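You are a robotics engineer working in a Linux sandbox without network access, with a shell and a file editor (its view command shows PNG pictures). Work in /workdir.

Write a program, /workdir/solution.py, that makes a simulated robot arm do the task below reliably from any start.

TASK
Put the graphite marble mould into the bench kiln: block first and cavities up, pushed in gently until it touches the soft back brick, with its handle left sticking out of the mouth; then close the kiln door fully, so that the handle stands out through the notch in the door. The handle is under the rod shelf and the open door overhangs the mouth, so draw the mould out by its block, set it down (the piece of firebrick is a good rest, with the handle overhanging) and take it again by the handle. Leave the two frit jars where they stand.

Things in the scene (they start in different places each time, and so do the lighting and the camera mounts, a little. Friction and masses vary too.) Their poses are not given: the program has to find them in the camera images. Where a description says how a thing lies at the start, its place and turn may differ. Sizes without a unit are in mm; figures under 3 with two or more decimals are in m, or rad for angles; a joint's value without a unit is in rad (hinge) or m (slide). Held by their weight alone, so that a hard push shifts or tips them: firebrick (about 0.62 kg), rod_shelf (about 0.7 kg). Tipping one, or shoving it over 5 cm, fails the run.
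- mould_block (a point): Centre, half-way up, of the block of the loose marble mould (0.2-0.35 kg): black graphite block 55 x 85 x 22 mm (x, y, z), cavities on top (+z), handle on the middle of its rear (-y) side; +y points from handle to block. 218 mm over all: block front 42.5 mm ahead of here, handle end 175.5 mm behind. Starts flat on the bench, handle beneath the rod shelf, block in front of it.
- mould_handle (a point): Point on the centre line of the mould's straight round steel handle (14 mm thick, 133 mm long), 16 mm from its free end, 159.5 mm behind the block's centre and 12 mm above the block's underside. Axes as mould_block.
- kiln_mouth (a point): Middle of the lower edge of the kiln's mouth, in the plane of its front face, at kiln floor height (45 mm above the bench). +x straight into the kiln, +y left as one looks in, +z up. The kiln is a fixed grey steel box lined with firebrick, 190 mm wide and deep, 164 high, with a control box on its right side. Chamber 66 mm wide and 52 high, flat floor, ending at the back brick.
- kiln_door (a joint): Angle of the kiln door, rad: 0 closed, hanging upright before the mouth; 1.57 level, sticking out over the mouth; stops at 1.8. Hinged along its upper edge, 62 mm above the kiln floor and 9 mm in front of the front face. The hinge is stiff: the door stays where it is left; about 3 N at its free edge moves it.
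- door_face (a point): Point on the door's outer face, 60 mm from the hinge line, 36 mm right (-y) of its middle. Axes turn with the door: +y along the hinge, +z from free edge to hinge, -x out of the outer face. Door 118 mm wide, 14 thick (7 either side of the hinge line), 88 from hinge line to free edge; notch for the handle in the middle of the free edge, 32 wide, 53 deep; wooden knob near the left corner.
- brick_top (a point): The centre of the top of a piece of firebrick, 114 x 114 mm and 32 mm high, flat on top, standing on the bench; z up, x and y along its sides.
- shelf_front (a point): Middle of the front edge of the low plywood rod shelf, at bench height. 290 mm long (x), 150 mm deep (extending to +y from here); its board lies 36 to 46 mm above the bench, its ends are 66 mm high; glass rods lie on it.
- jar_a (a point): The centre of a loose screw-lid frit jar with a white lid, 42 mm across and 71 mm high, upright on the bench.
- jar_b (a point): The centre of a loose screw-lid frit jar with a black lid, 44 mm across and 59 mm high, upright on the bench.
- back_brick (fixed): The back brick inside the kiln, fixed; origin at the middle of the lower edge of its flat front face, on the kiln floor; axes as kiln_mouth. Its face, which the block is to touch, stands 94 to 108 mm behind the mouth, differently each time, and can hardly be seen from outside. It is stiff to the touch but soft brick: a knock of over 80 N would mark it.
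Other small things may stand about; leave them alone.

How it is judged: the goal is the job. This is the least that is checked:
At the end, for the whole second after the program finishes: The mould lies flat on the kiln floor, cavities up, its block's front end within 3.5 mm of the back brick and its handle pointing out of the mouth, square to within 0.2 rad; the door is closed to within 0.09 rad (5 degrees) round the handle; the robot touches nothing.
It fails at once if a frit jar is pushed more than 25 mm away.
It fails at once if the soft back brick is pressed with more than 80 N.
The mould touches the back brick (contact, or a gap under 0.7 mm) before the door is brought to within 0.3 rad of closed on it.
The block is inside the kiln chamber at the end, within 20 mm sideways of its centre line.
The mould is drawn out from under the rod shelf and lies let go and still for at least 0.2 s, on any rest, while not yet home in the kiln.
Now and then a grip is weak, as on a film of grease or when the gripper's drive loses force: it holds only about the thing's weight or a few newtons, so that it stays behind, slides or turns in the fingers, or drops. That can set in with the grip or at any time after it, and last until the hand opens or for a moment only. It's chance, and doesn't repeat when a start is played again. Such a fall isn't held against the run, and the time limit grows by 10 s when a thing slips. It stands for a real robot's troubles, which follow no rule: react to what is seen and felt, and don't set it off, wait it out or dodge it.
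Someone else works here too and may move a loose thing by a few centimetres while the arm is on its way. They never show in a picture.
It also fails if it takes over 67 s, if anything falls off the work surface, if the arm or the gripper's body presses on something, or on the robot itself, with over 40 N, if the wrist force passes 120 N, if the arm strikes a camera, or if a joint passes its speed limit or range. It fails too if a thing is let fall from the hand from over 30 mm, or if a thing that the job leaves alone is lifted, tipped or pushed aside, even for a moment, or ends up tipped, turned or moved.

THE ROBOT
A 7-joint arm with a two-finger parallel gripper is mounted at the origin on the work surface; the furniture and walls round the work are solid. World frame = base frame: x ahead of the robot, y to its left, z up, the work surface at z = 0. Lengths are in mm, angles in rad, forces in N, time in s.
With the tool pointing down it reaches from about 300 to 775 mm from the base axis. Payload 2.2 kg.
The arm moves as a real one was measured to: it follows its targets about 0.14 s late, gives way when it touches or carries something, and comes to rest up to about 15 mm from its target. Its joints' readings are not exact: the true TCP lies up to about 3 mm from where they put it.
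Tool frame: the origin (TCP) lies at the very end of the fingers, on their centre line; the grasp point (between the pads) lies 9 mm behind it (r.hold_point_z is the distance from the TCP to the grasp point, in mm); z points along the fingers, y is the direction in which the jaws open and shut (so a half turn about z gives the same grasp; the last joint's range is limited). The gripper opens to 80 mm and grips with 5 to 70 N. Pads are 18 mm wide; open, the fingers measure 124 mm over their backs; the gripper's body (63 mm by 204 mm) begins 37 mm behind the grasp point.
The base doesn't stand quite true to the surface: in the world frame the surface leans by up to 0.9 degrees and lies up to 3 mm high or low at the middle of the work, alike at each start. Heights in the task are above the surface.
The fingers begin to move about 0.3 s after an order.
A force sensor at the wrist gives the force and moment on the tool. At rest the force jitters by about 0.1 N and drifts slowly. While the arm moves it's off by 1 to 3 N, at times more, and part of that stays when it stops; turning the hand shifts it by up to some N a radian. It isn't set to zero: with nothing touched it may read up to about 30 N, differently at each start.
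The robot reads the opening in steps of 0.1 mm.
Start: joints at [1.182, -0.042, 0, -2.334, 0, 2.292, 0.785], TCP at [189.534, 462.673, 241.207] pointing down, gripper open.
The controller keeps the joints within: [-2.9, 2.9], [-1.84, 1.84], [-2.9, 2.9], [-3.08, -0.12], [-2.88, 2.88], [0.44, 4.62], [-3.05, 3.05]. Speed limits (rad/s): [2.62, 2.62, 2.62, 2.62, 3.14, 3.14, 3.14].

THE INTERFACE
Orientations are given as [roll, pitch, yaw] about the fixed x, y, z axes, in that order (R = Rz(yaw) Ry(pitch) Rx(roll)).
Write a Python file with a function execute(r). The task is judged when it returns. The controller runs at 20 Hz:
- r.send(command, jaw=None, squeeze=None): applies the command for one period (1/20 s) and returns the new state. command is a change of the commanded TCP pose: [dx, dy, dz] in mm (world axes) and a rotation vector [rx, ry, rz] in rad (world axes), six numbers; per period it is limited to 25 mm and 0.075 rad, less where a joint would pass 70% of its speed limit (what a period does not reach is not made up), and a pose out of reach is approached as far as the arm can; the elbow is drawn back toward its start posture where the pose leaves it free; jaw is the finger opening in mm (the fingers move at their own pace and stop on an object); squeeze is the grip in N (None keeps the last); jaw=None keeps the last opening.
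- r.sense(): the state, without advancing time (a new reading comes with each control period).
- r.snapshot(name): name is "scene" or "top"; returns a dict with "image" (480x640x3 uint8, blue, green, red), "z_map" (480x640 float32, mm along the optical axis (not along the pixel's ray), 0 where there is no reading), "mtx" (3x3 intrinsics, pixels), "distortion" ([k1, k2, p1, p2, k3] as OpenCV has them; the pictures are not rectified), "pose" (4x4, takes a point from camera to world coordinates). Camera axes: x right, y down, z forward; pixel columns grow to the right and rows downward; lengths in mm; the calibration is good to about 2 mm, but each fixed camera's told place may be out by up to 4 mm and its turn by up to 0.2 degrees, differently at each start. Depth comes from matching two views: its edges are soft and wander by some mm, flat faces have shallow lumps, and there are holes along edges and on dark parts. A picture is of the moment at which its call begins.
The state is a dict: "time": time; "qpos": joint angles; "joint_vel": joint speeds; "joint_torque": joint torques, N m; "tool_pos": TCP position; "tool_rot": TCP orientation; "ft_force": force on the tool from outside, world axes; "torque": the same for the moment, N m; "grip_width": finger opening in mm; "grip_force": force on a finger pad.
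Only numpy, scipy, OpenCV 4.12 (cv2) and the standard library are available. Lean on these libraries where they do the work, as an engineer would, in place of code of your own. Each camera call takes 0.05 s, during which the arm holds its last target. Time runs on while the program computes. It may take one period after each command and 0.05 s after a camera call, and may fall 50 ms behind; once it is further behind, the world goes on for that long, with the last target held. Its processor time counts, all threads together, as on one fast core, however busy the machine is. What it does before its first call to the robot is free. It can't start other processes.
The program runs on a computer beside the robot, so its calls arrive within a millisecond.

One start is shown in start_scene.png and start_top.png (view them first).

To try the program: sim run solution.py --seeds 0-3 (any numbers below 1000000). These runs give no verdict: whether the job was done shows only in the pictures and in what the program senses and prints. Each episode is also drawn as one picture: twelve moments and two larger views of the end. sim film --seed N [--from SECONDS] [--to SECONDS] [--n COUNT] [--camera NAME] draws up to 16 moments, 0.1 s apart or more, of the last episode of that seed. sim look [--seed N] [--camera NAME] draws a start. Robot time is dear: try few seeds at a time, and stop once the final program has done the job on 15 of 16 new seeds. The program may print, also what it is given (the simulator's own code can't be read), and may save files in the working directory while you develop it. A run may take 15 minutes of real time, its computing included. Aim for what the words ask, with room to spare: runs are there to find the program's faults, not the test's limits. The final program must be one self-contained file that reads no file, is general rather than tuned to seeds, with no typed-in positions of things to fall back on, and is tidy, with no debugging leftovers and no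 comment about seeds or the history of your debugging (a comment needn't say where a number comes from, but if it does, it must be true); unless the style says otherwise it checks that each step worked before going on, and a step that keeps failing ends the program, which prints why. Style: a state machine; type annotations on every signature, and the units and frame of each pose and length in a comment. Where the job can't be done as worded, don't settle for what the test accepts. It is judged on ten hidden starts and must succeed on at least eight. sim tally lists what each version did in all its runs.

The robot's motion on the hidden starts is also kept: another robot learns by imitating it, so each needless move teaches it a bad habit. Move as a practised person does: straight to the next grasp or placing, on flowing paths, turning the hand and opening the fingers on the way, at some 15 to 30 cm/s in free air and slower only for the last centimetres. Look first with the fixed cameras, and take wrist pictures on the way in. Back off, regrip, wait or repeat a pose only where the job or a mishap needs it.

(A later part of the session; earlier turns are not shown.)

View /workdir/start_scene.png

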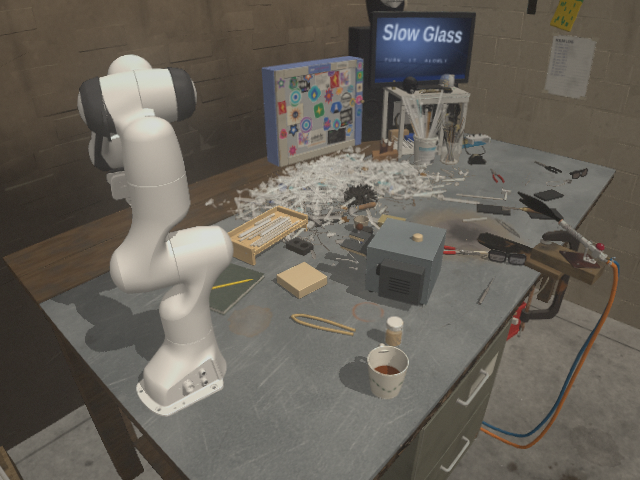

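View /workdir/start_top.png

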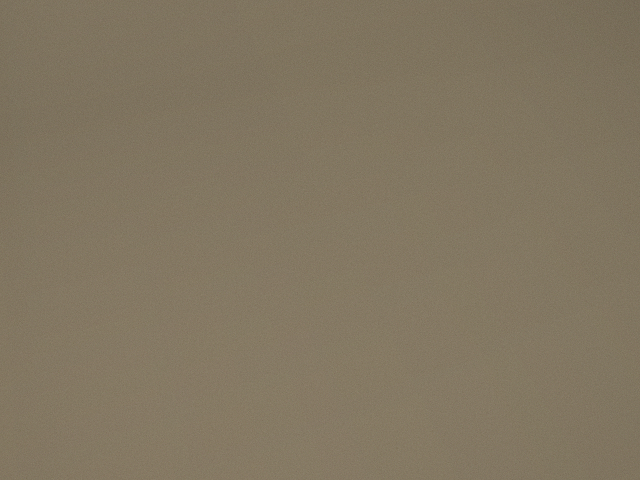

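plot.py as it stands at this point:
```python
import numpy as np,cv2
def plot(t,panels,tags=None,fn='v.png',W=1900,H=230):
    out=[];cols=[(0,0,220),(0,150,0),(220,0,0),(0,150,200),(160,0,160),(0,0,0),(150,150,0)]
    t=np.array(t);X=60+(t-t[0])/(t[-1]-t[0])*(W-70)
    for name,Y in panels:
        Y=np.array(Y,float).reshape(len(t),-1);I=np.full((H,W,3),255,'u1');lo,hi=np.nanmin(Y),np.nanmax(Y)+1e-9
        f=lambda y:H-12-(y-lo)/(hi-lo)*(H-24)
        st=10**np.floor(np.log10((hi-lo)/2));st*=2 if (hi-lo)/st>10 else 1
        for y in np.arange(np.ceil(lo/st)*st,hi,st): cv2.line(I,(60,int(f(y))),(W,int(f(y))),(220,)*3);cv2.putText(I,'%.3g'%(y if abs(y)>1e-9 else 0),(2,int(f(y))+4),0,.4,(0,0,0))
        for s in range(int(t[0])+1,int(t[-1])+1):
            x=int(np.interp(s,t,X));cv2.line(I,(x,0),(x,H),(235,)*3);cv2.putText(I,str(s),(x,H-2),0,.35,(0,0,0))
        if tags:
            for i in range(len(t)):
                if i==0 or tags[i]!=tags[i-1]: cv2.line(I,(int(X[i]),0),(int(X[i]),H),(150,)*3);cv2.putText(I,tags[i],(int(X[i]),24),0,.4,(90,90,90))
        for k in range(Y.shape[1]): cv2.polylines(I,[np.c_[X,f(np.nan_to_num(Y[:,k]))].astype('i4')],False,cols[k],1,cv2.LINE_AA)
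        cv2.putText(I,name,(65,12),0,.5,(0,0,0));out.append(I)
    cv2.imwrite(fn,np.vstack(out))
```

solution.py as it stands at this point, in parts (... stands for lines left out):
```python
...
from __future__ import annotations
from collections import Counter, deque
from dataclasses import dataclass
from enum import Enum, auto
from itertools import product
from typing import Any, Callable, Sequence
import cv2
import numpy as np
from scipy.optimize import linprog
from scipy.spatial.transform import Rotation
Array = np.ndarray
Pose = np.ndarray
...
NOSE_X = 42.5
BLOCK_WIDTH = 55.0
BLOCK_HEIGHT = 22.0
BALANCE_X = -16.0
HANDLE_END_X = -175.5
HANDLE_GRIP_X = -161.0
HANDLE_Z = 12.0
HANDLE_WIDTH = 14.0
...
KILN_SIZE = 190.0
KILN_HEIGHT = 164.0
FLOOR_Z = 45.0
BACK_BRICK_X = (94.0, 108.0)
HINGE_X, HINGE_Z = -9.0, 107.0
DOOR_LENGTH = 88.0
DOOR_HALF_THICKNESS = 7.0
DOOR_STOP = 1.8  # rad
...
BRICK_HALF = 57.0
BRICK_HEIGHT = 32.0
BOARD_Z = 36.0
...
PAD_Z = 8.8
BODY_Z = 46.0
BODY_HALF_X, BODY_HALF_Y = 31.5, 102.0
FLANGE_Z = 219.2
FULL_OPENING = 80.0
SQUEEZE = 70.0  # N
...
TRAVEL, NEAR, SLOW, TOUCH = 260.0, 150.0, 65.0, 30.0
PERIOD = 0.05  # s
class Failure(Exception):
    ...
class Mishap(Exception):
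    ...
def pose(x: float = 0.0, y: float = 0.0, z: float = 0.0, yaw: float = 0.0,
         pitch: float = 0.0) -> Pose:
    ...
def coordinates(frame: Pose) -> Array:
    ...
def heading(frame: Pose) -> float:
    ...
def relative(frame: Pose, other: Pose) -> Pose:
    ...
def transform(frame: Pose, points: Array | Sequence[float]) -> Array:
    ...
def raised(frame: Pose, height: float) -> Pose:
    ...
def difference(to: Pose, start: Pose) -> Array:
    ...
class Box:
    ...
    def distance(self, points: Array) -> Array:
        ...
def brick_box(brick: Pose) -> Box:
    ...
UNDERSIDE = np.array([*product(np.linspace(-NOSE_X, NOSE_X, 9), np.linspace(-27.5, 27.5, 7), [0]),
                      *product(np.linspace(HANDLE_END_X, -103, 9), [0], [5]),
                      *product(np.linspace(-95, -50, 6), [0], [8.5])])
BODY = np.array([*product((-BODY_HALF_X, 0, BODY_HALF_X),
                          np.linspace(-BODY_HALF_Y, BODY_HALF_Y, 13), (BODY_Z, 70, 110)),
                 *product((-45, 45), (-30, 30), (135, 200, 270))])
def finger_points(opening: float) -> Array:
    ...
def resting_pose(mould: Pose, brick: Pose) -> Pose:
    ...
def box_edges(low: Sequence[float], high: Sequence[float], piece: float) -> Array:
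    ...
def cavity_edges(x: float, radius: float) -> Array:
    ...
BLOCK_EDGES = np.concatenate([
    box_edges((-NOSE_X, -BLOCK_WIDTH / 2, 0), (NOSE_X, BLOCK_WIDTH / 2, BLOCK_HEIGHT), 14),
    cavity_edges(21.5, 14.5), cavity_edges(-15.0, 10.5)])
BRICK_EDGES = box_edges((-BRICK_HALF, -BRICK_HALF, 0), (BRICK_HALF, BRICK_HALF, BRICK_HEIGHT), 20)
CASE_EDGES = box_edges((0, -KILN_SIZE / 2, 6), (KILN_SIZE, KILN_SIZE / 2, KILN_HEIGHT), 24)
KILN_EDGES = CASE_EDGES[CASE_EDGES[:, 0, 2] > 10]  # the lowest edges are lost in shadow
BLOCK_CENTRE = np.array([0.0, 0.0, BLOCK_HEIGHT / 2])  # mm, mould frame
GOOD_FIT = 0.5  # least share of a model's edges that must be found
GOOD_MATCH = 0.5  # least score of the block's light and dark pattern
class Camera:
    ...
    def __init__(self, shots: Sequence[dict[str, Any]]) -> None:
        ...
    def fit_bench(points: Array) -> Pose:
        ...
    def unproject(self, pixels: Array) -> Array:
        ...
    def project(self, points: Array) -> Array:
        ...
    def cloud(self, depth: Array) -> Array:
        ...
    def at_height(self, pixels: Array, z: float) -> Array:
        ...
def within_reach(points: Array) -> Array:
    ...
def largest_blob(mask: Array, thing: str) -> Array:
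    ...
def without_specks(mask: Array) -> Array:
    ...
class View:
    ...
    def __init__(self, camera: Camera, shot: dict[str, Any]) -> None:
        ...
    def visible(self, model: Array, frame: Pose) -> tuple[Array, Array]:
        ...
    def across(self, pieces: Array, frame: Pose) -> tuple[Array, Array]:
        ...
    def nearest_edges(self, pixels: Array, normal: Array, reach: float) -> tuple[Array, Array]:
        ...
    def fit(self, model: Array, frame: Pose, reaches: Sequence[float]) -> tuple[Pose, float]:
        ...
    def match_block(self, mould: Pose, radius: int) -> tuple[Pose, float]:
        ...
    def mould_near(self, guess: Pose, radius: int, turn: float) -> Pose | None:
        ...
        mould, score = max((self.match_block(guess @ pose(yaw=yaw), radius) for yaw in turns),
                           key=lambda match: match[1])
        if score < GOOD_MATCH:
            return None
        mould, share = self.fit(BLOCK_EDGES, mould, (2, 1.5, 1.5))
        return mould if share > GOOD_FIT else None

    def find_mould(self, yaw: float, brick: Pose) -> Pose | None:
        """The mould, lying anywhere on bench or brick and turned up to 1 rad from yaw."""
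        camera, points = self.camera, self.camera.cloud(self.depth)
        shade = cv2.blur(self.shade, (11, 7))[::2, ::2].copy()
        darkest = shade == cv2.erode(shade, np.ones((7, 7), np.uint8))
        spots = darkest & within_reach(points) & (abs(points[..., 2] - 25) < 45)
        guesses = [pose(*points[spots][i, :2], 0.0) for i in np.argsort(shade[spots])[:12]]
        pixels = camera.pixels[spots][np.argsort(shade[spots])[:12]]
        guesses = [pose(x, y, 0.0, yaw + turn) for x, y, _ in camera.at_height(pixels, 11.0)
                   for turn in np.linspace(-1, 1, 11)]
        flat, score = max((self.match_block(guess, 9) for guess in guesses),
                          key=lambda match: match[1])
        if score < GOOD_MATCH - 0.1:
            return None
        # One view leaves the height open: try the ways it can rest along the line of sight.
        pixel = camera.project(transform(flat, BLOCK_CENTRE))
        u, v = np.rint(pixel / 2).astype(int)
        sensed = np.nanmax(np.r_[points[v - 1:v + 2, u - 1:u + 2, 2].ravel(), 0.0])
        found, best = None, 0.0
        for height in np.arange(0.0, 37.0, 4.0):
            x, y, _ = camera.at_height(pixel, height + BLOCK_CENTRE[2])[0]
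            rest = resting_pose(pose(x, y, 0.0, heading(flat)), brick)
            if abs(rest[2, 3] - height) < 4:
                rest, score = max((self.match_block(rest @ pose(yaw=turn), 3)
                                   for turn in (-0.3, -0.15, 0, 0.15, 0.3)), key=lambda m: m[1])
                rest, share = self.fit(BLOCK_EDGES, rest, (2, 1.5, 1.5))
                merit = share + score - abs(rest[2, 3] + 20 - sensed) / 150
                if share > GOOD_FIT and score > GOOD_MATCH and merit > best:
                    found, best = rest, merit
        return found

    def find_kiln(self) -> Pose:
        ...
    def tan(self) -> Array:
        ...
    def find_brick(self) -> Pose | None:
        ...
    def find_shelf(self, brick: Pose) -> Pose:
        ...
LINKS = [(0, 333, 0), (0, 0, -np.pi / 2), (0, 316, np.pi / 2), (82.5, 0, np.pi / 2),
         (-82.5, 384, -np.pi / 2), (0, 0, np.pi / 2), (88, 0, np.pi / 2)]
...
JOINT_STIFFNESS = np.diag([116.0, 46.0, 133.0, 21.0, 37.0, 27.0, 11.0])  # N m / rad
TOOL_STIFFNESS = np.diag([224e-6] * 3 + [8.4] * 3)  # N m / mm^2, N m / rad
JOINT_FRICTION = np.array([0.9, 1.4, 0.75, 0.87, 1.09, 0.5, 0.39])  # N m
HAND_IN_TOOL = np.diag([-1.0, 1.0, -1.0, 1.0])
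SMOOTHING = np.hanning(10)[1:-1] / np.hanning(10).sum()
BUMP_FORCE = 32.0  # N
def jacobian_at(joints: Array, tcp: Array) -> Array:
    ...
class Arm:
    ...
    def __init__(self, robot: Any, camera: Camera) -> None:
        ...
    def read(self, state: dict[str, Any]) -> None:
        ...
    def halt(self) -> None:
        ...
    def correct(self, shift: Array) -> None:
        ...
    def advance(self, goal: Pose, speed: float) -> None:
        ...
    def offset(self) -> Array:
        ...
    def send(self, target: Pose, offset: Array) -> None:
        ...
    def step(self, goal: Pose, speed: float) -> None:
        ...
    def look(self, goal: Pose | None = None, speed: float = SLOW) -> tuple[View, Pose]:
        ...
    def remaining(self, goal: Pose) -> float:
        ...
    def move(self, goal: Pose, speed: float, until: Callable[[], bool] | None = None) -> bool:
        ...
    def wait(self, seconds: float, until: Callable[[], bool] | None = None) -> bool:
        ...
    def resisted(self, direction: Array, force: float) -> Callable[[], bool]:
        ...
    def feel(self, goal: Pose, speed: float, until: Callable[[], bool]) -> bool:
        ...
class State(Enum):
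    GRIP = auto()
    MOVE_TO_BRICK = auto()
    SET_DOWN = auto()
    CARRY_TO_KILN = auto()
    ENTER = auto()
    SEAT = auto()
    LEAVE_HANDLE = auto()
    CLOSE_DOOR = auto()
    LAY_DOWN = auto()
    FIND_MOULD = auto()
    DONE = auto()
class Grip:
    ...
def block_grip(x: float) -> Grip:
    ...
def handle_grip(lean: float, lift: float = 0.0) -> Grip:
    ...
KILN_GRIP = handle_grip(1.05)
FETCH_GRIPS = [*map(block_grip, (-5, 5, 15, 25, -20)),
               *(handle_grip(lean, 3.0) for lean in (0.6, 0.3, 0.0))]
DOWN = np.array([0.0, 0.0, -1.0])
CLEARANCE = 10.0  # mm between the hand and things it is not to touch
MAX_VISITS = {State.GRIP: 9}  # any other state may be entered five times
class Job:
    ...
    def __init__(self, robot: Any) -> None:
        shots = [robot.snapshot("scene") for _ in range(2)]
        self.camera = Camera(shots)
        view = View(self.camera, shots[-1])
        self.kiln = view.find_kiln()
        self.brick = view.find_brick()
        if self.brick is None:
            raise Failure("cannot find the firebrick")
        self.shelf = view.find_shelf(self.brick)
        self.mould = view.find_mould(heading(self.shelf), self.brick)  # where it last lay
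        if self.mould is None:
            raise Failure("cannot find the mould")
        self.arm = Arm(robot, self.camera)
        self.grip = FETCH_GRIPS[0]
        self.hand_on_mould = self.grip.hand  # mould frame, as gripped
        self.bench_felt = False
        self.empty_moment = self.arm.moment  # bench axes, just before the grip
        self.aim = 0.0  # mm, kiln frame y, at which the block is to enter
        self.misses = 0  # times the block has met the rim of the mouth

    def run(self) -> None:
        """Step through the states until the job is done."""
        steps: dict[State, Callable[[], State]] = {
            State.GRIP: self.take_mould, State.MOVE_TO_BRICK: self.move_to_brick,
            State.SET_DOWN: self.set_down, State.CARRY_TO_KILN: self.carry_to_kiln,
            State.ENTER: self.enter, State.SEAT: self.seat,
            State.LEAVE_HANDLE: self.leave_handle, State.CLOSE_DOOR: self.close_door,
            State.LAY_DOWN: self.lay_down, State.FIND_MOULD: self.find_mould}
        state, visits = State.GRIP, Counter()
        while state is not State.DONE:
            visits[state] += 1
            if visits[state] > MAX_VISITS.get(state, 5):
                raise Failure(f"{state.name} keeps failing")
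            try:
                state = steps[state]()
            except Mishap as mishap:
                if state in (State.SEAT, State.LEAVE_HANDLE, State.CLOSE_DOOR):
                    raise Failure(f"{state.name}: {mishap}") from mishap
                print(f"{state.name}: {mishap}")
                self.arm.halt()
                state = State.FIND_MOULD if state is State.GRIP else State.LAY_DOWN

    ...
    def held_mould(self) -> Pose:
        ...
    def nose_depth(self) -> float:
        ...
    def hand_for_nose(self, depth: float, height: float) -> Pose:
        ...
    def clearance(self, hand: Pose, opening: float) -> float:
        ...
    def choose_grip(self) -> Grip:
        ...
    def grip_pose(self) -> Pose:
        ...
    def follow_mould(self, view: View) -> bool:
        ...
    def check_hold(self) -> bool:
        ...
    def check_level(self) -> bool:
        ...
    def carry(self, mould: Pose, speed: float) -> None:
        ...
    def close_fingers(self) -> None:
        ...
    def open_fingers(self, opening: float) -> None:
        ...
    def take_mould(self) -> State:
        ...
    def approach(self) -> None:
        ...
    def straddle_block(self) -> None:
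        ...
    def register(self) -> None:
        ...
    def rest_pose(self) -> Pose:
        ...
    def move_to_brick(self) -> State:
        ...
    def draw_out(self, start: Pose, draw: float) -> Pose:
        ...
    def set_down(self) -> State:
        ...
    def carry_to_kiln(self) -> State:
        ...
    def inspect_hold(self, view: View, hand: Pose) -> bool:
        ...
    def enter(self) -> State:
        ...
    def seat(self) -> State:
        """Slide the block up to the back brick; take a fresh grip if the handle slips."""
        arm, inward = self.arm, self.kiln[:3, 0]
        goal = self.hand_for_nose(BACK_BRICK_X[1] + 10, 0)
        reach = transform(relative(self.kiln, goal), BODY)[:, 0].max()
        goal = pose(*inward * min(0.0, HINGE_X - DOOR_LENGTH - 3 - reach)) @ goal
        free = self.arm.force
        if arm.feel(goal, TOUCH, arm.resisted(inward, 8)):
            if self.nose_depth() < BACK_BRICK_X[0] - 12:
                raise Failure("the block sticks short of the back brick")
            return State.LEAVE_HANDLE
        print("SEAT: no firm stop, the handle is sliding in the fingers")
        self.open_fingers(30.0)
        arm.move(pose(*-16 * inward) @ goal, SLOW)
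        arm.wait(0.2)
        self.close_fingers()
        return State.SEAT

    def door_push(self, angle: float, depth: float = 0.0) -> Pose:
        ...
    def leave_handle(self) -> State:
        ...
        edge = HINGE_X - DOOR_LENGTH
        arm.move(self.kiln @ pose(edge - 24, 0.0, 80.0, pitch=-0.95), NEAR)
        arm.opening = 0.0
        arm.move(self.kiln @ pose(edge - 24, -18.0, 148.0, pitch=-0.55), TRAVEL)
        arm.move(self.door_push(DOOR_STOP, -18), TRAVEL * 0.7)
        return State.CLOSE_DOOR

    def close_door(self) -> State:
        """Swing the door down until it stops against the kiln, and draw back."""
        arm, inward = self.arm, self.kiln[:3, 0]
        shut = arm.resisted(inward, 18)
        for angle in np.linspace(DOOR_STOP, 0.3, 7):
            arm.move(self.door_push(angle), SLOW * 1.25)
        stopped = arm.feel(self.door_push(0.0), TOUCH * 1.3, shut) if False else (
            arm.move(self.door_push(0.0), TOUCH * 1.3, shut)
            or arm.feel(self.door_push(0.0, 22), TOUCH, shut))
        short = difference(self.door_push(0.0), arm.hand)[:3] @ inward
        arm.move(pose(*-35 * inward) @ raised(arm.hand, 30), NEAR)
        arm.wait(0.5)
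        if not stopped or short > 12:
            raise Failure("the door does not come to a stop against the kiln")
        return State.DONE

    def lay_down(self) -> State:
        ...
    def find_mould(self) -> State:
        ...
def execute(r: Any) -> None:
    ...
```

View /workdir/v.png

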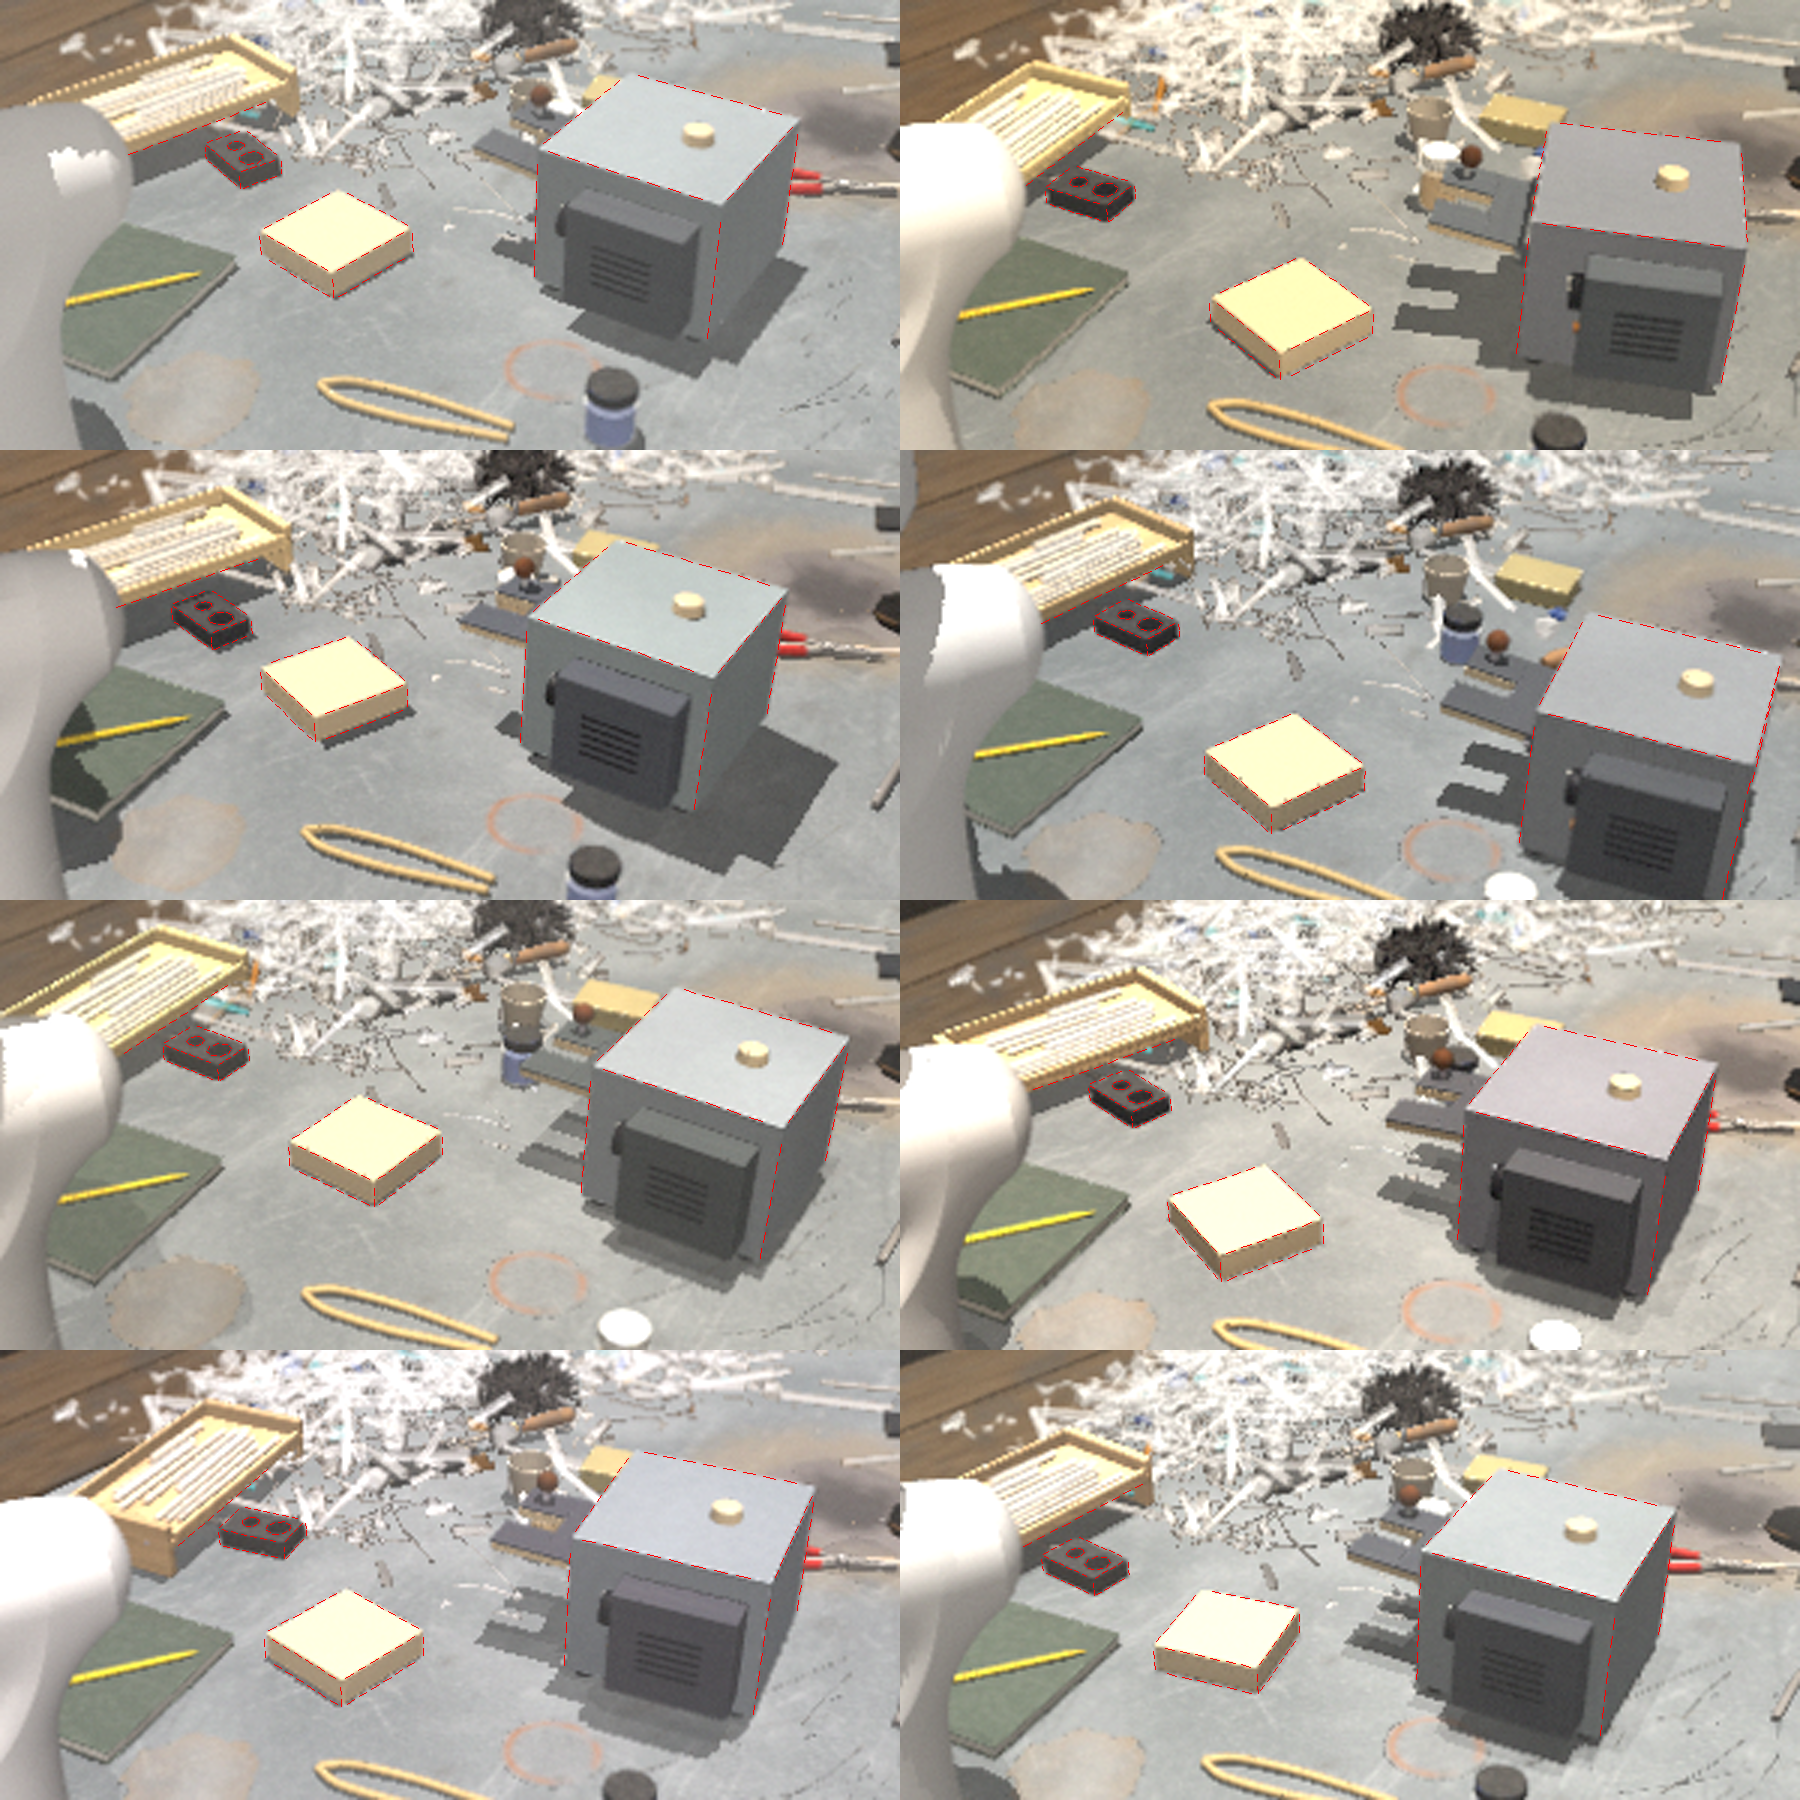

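```bash
cd /workdir; python3 - <<'E'
s=open('solution.py').read()
s=s.replace('''        guesses = [pose(*points[spots][i, :2], 0.0) for i in np.argsort(shade[spots])[:12]]
''','')
s=s.replace('''        stopped = arm.feel(self.door_push(0.0), TOUCH * 1.3, shut) if False else (
            arm.move(self.door_push(0.0), TOUCH * 1.3, shut)
            or arm.feel(self.door_push(0.0, 22), TOUCH, shut))
''','''        stopped = (arm.move(self.door_push(0.0), TOUCH * 1.3, shut)
                   or arm.feel(self.door_push(0.0, 22), TOUCH, shut))
''')
s=s.replace("        free = self.arm.force\n","")
open('solution.py','w').write(s)
E
mkdir -p logs; cat > harness.txt <<'E'

import pickle, time as _t
LOG=[];PICS=[];CTX={'tag':'','job':None,'t0':0,'n':Counter()}
def _c(T): return (coordinates(T)*[1,1,1,57.3,57.3]).round(1).tolist()
def _now(): return LOG[-1]['time'] if LOG else 0
class Spy:
    def __init__(s,r): s.r=r
    def sense(s): return s.r.sense()
    def snapshot(s,n):
        p=s.r.snapshot(n);j=CTX['job'];PICS.append((CTX['tag'],_now(),p,j.arm.hand.copy() if j else None,j.arm.bench.copy() if j else None));return p
    def send(s,c,jaw,sq):
        sq=fault(sq,jaw)
        st=s.r.send(c,jaw,sq);a=CTX['job'].arm
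        LOG.append(dict(st,tag=CTX['tag'],bench=a.bench.copy(),due=a.path[1],hand=a.hand,I=a.integral.copy(),held=CTX['job'].held_mould(),cmd=np.array(c)));return st
def fault(sq,jaw): return sq
def _wrap(name):
    f=getattr(Job,name)
    def g(self,*a):
        CTX['tag']=name;CTX['t0']=_now();CTX['n'][name]+=1
        try: return f(self,*a)
        finally: print(f"{_now():5.2f} {name} end: held/kiln {_c(relative(self.kiln,self.held_mould()@pose(NOSE_X)))} hand/kiln {_c(relative(self.kiln,self.arm.hand))} w {self.arm.width:.1f}") if name in VERB else 0
    setattr(Job,name,g)
VERB=('seat','lay_down','find_mould')
for n in 'take_mould move_to_brick set_down carry_to_kiln enter seat leave_handle close_door lay_down find_mould'.split(): _wrap(n)
_mn=View.mould_near
def mn(self,g,r,t):
    o=_mn(self,g,r,t);NEARS.append(f"{_now():.1f}:"+('None' if o is None else str(_c(relative(g,o))[:2]+_c(relative(g,o))[3:4])));return o
NEARS=[];View.mould_near=mn
_co=Arm.correct
def co(self,s): NEARS.append(f"CORRECT{s.round(1)}");_co(self,s)
Arm.correct=co
_init=Job.__init__
def init(self,r):
    _init(self,Spy(r));CTX['job']=self;print('kiln',_c(self.kiln)[:4],'brick',_c(self.brick)[:4],'mould',_c(self.mould)[:4],'plane',self.camera.bench[2,3].round(1))
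Job.__init__=init
_ex=execute
def execute(r):
    key=int(abs(r.sense()['ft_force'][0])*1e5)
    try:_ex(r)
    finally:
        j=CTX['job'];print(' '.join(NEARS))
        if j:
            d=[l for l in LOG if l['tag']=='close_door']
            if d: print('door tip x',max(relative(j.kiln,l['hand'])[0,3] for l in d).round(1),'expected',relative(j.kiln,j.door_push(0))[0,3].round(1))
            PICS.append(('end',_now(),r.snapshot('scene'),j.arm.hand,j.arm.bench))
        print('log',key)
        pickle.dump((LOG,PICS,j and (j.kiln,j.brick,j.shelf)),open(f'logs/{key}.pkl','wb'))
E
cat > show.py <<'E'
import sys,pickle;from plot import *;import solution as S
L,P,(K,B,H)=pickle.load(open(f'logs/{sys.argv[1]}.pkl','rb'))
if len(sys.argv)>2: L=[l for l in L if float(sys.argv[2])<=l['time']<=float(sys.argv[3])]
g=lambda k:np.array([l[k] for l in L]);R=K[:3,:3]
e=np.array([S.difference(l['due'],l['hand']) for l in L]);hk=np.array([S.coordinates(S.relative(K,l['hand'])) for l in L])
v=np.linalg.norm(np.diff(g('tool_pos'),axis=0,prepend=g('tool_pos')[:1]),axis=1)/np.diff(g('time'),prepend=0)
e=np.array([S.difference(a['due'],b['hand']) for a,b in zip(L,L[1:]+L[-1:])])
plot(g('time'),[('z, speed',np.c_[hk[:,2],v]),('e',np.clip(e[:,:3]@R,-8,8)),('erot',np.clip(e[:,3:]@R*57,-1.5,1.5)),('I',g('I')[:,:3]@R),('F',(g('ft_force')-g('ft_force')[0])@R),('M',(g('torque')-g('torque')[0])@R),('grip',np.c_[g('grip_width'),g('grip_force')]),('qd',g('joint_vel'))],list(g('tag')))
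cam=S.Camera([p[2] for p in P[:2]]);t=[]
for n,tm,s,Hh,_ in P[2:]:
    a=cv2.resize(s['image'][190:320,200:430],None,fx=2.05,fy=2.05,interpolation=cv2.INTER_CUBIC);cv2.putText(a,f'{n} {tm:.1f}',(5,20),0,.6,(0,255,0));t.append(a)
t+=[t[0]*0]*(-len(t)%4);cv2.imwrite('v2.png',np.vstack([np.hstack(t[i:i+4]) for i in range(0,len(t),4)]))
E
cat solution.py harness.txt > dev.py; sim run dev.py --seeds 0
```

```text
seed 0: ran (22.61 s, 0.11 s of it while the program computed)
  peaks (forces smoothed over 0.04 s; joint_speed as a share of its limit): {'wrist_N': 14.68, 'joint_speed': 0.42}
  printed:
    kiln [643.6, -77.9, 0.0, -82.9] brick [464.9, 107.5, 0.0, -2.8] mould [525.3, 321.8, 0.0, -103.2] plane 7.1
    Stopped: MOVE_TO_BRICK keeps failing.
    0.7:[0.1, -0.0, -0.2] 1.3:[-0.2, -0.1, -0.0] 1.8:[-0.3, 0.1, -0.2] 2.1:[-0.4, -0.1, -0.2] CORRECT[-0.  -0.   5.4] 7.6:[-2.3, -2.4, 0.1] 8.3:[-2.5, -3.2, -0.2] 11.4:[-1.9, -3.3, 0.2] 14.3:[-1.6, -3.3, -0.2] 17.3:[-1.3, -3.0, -0.5] 20.3:[-1.1, -3.2, -0.7]
    log 645574
seed 0 drawn, picture: /workdir/pics/film_12_0.png
1 run
```

```bash
cd /workdir; python3 show.py 645574 0 12
```

View /workdir/v.png

View /workdir/v2.png

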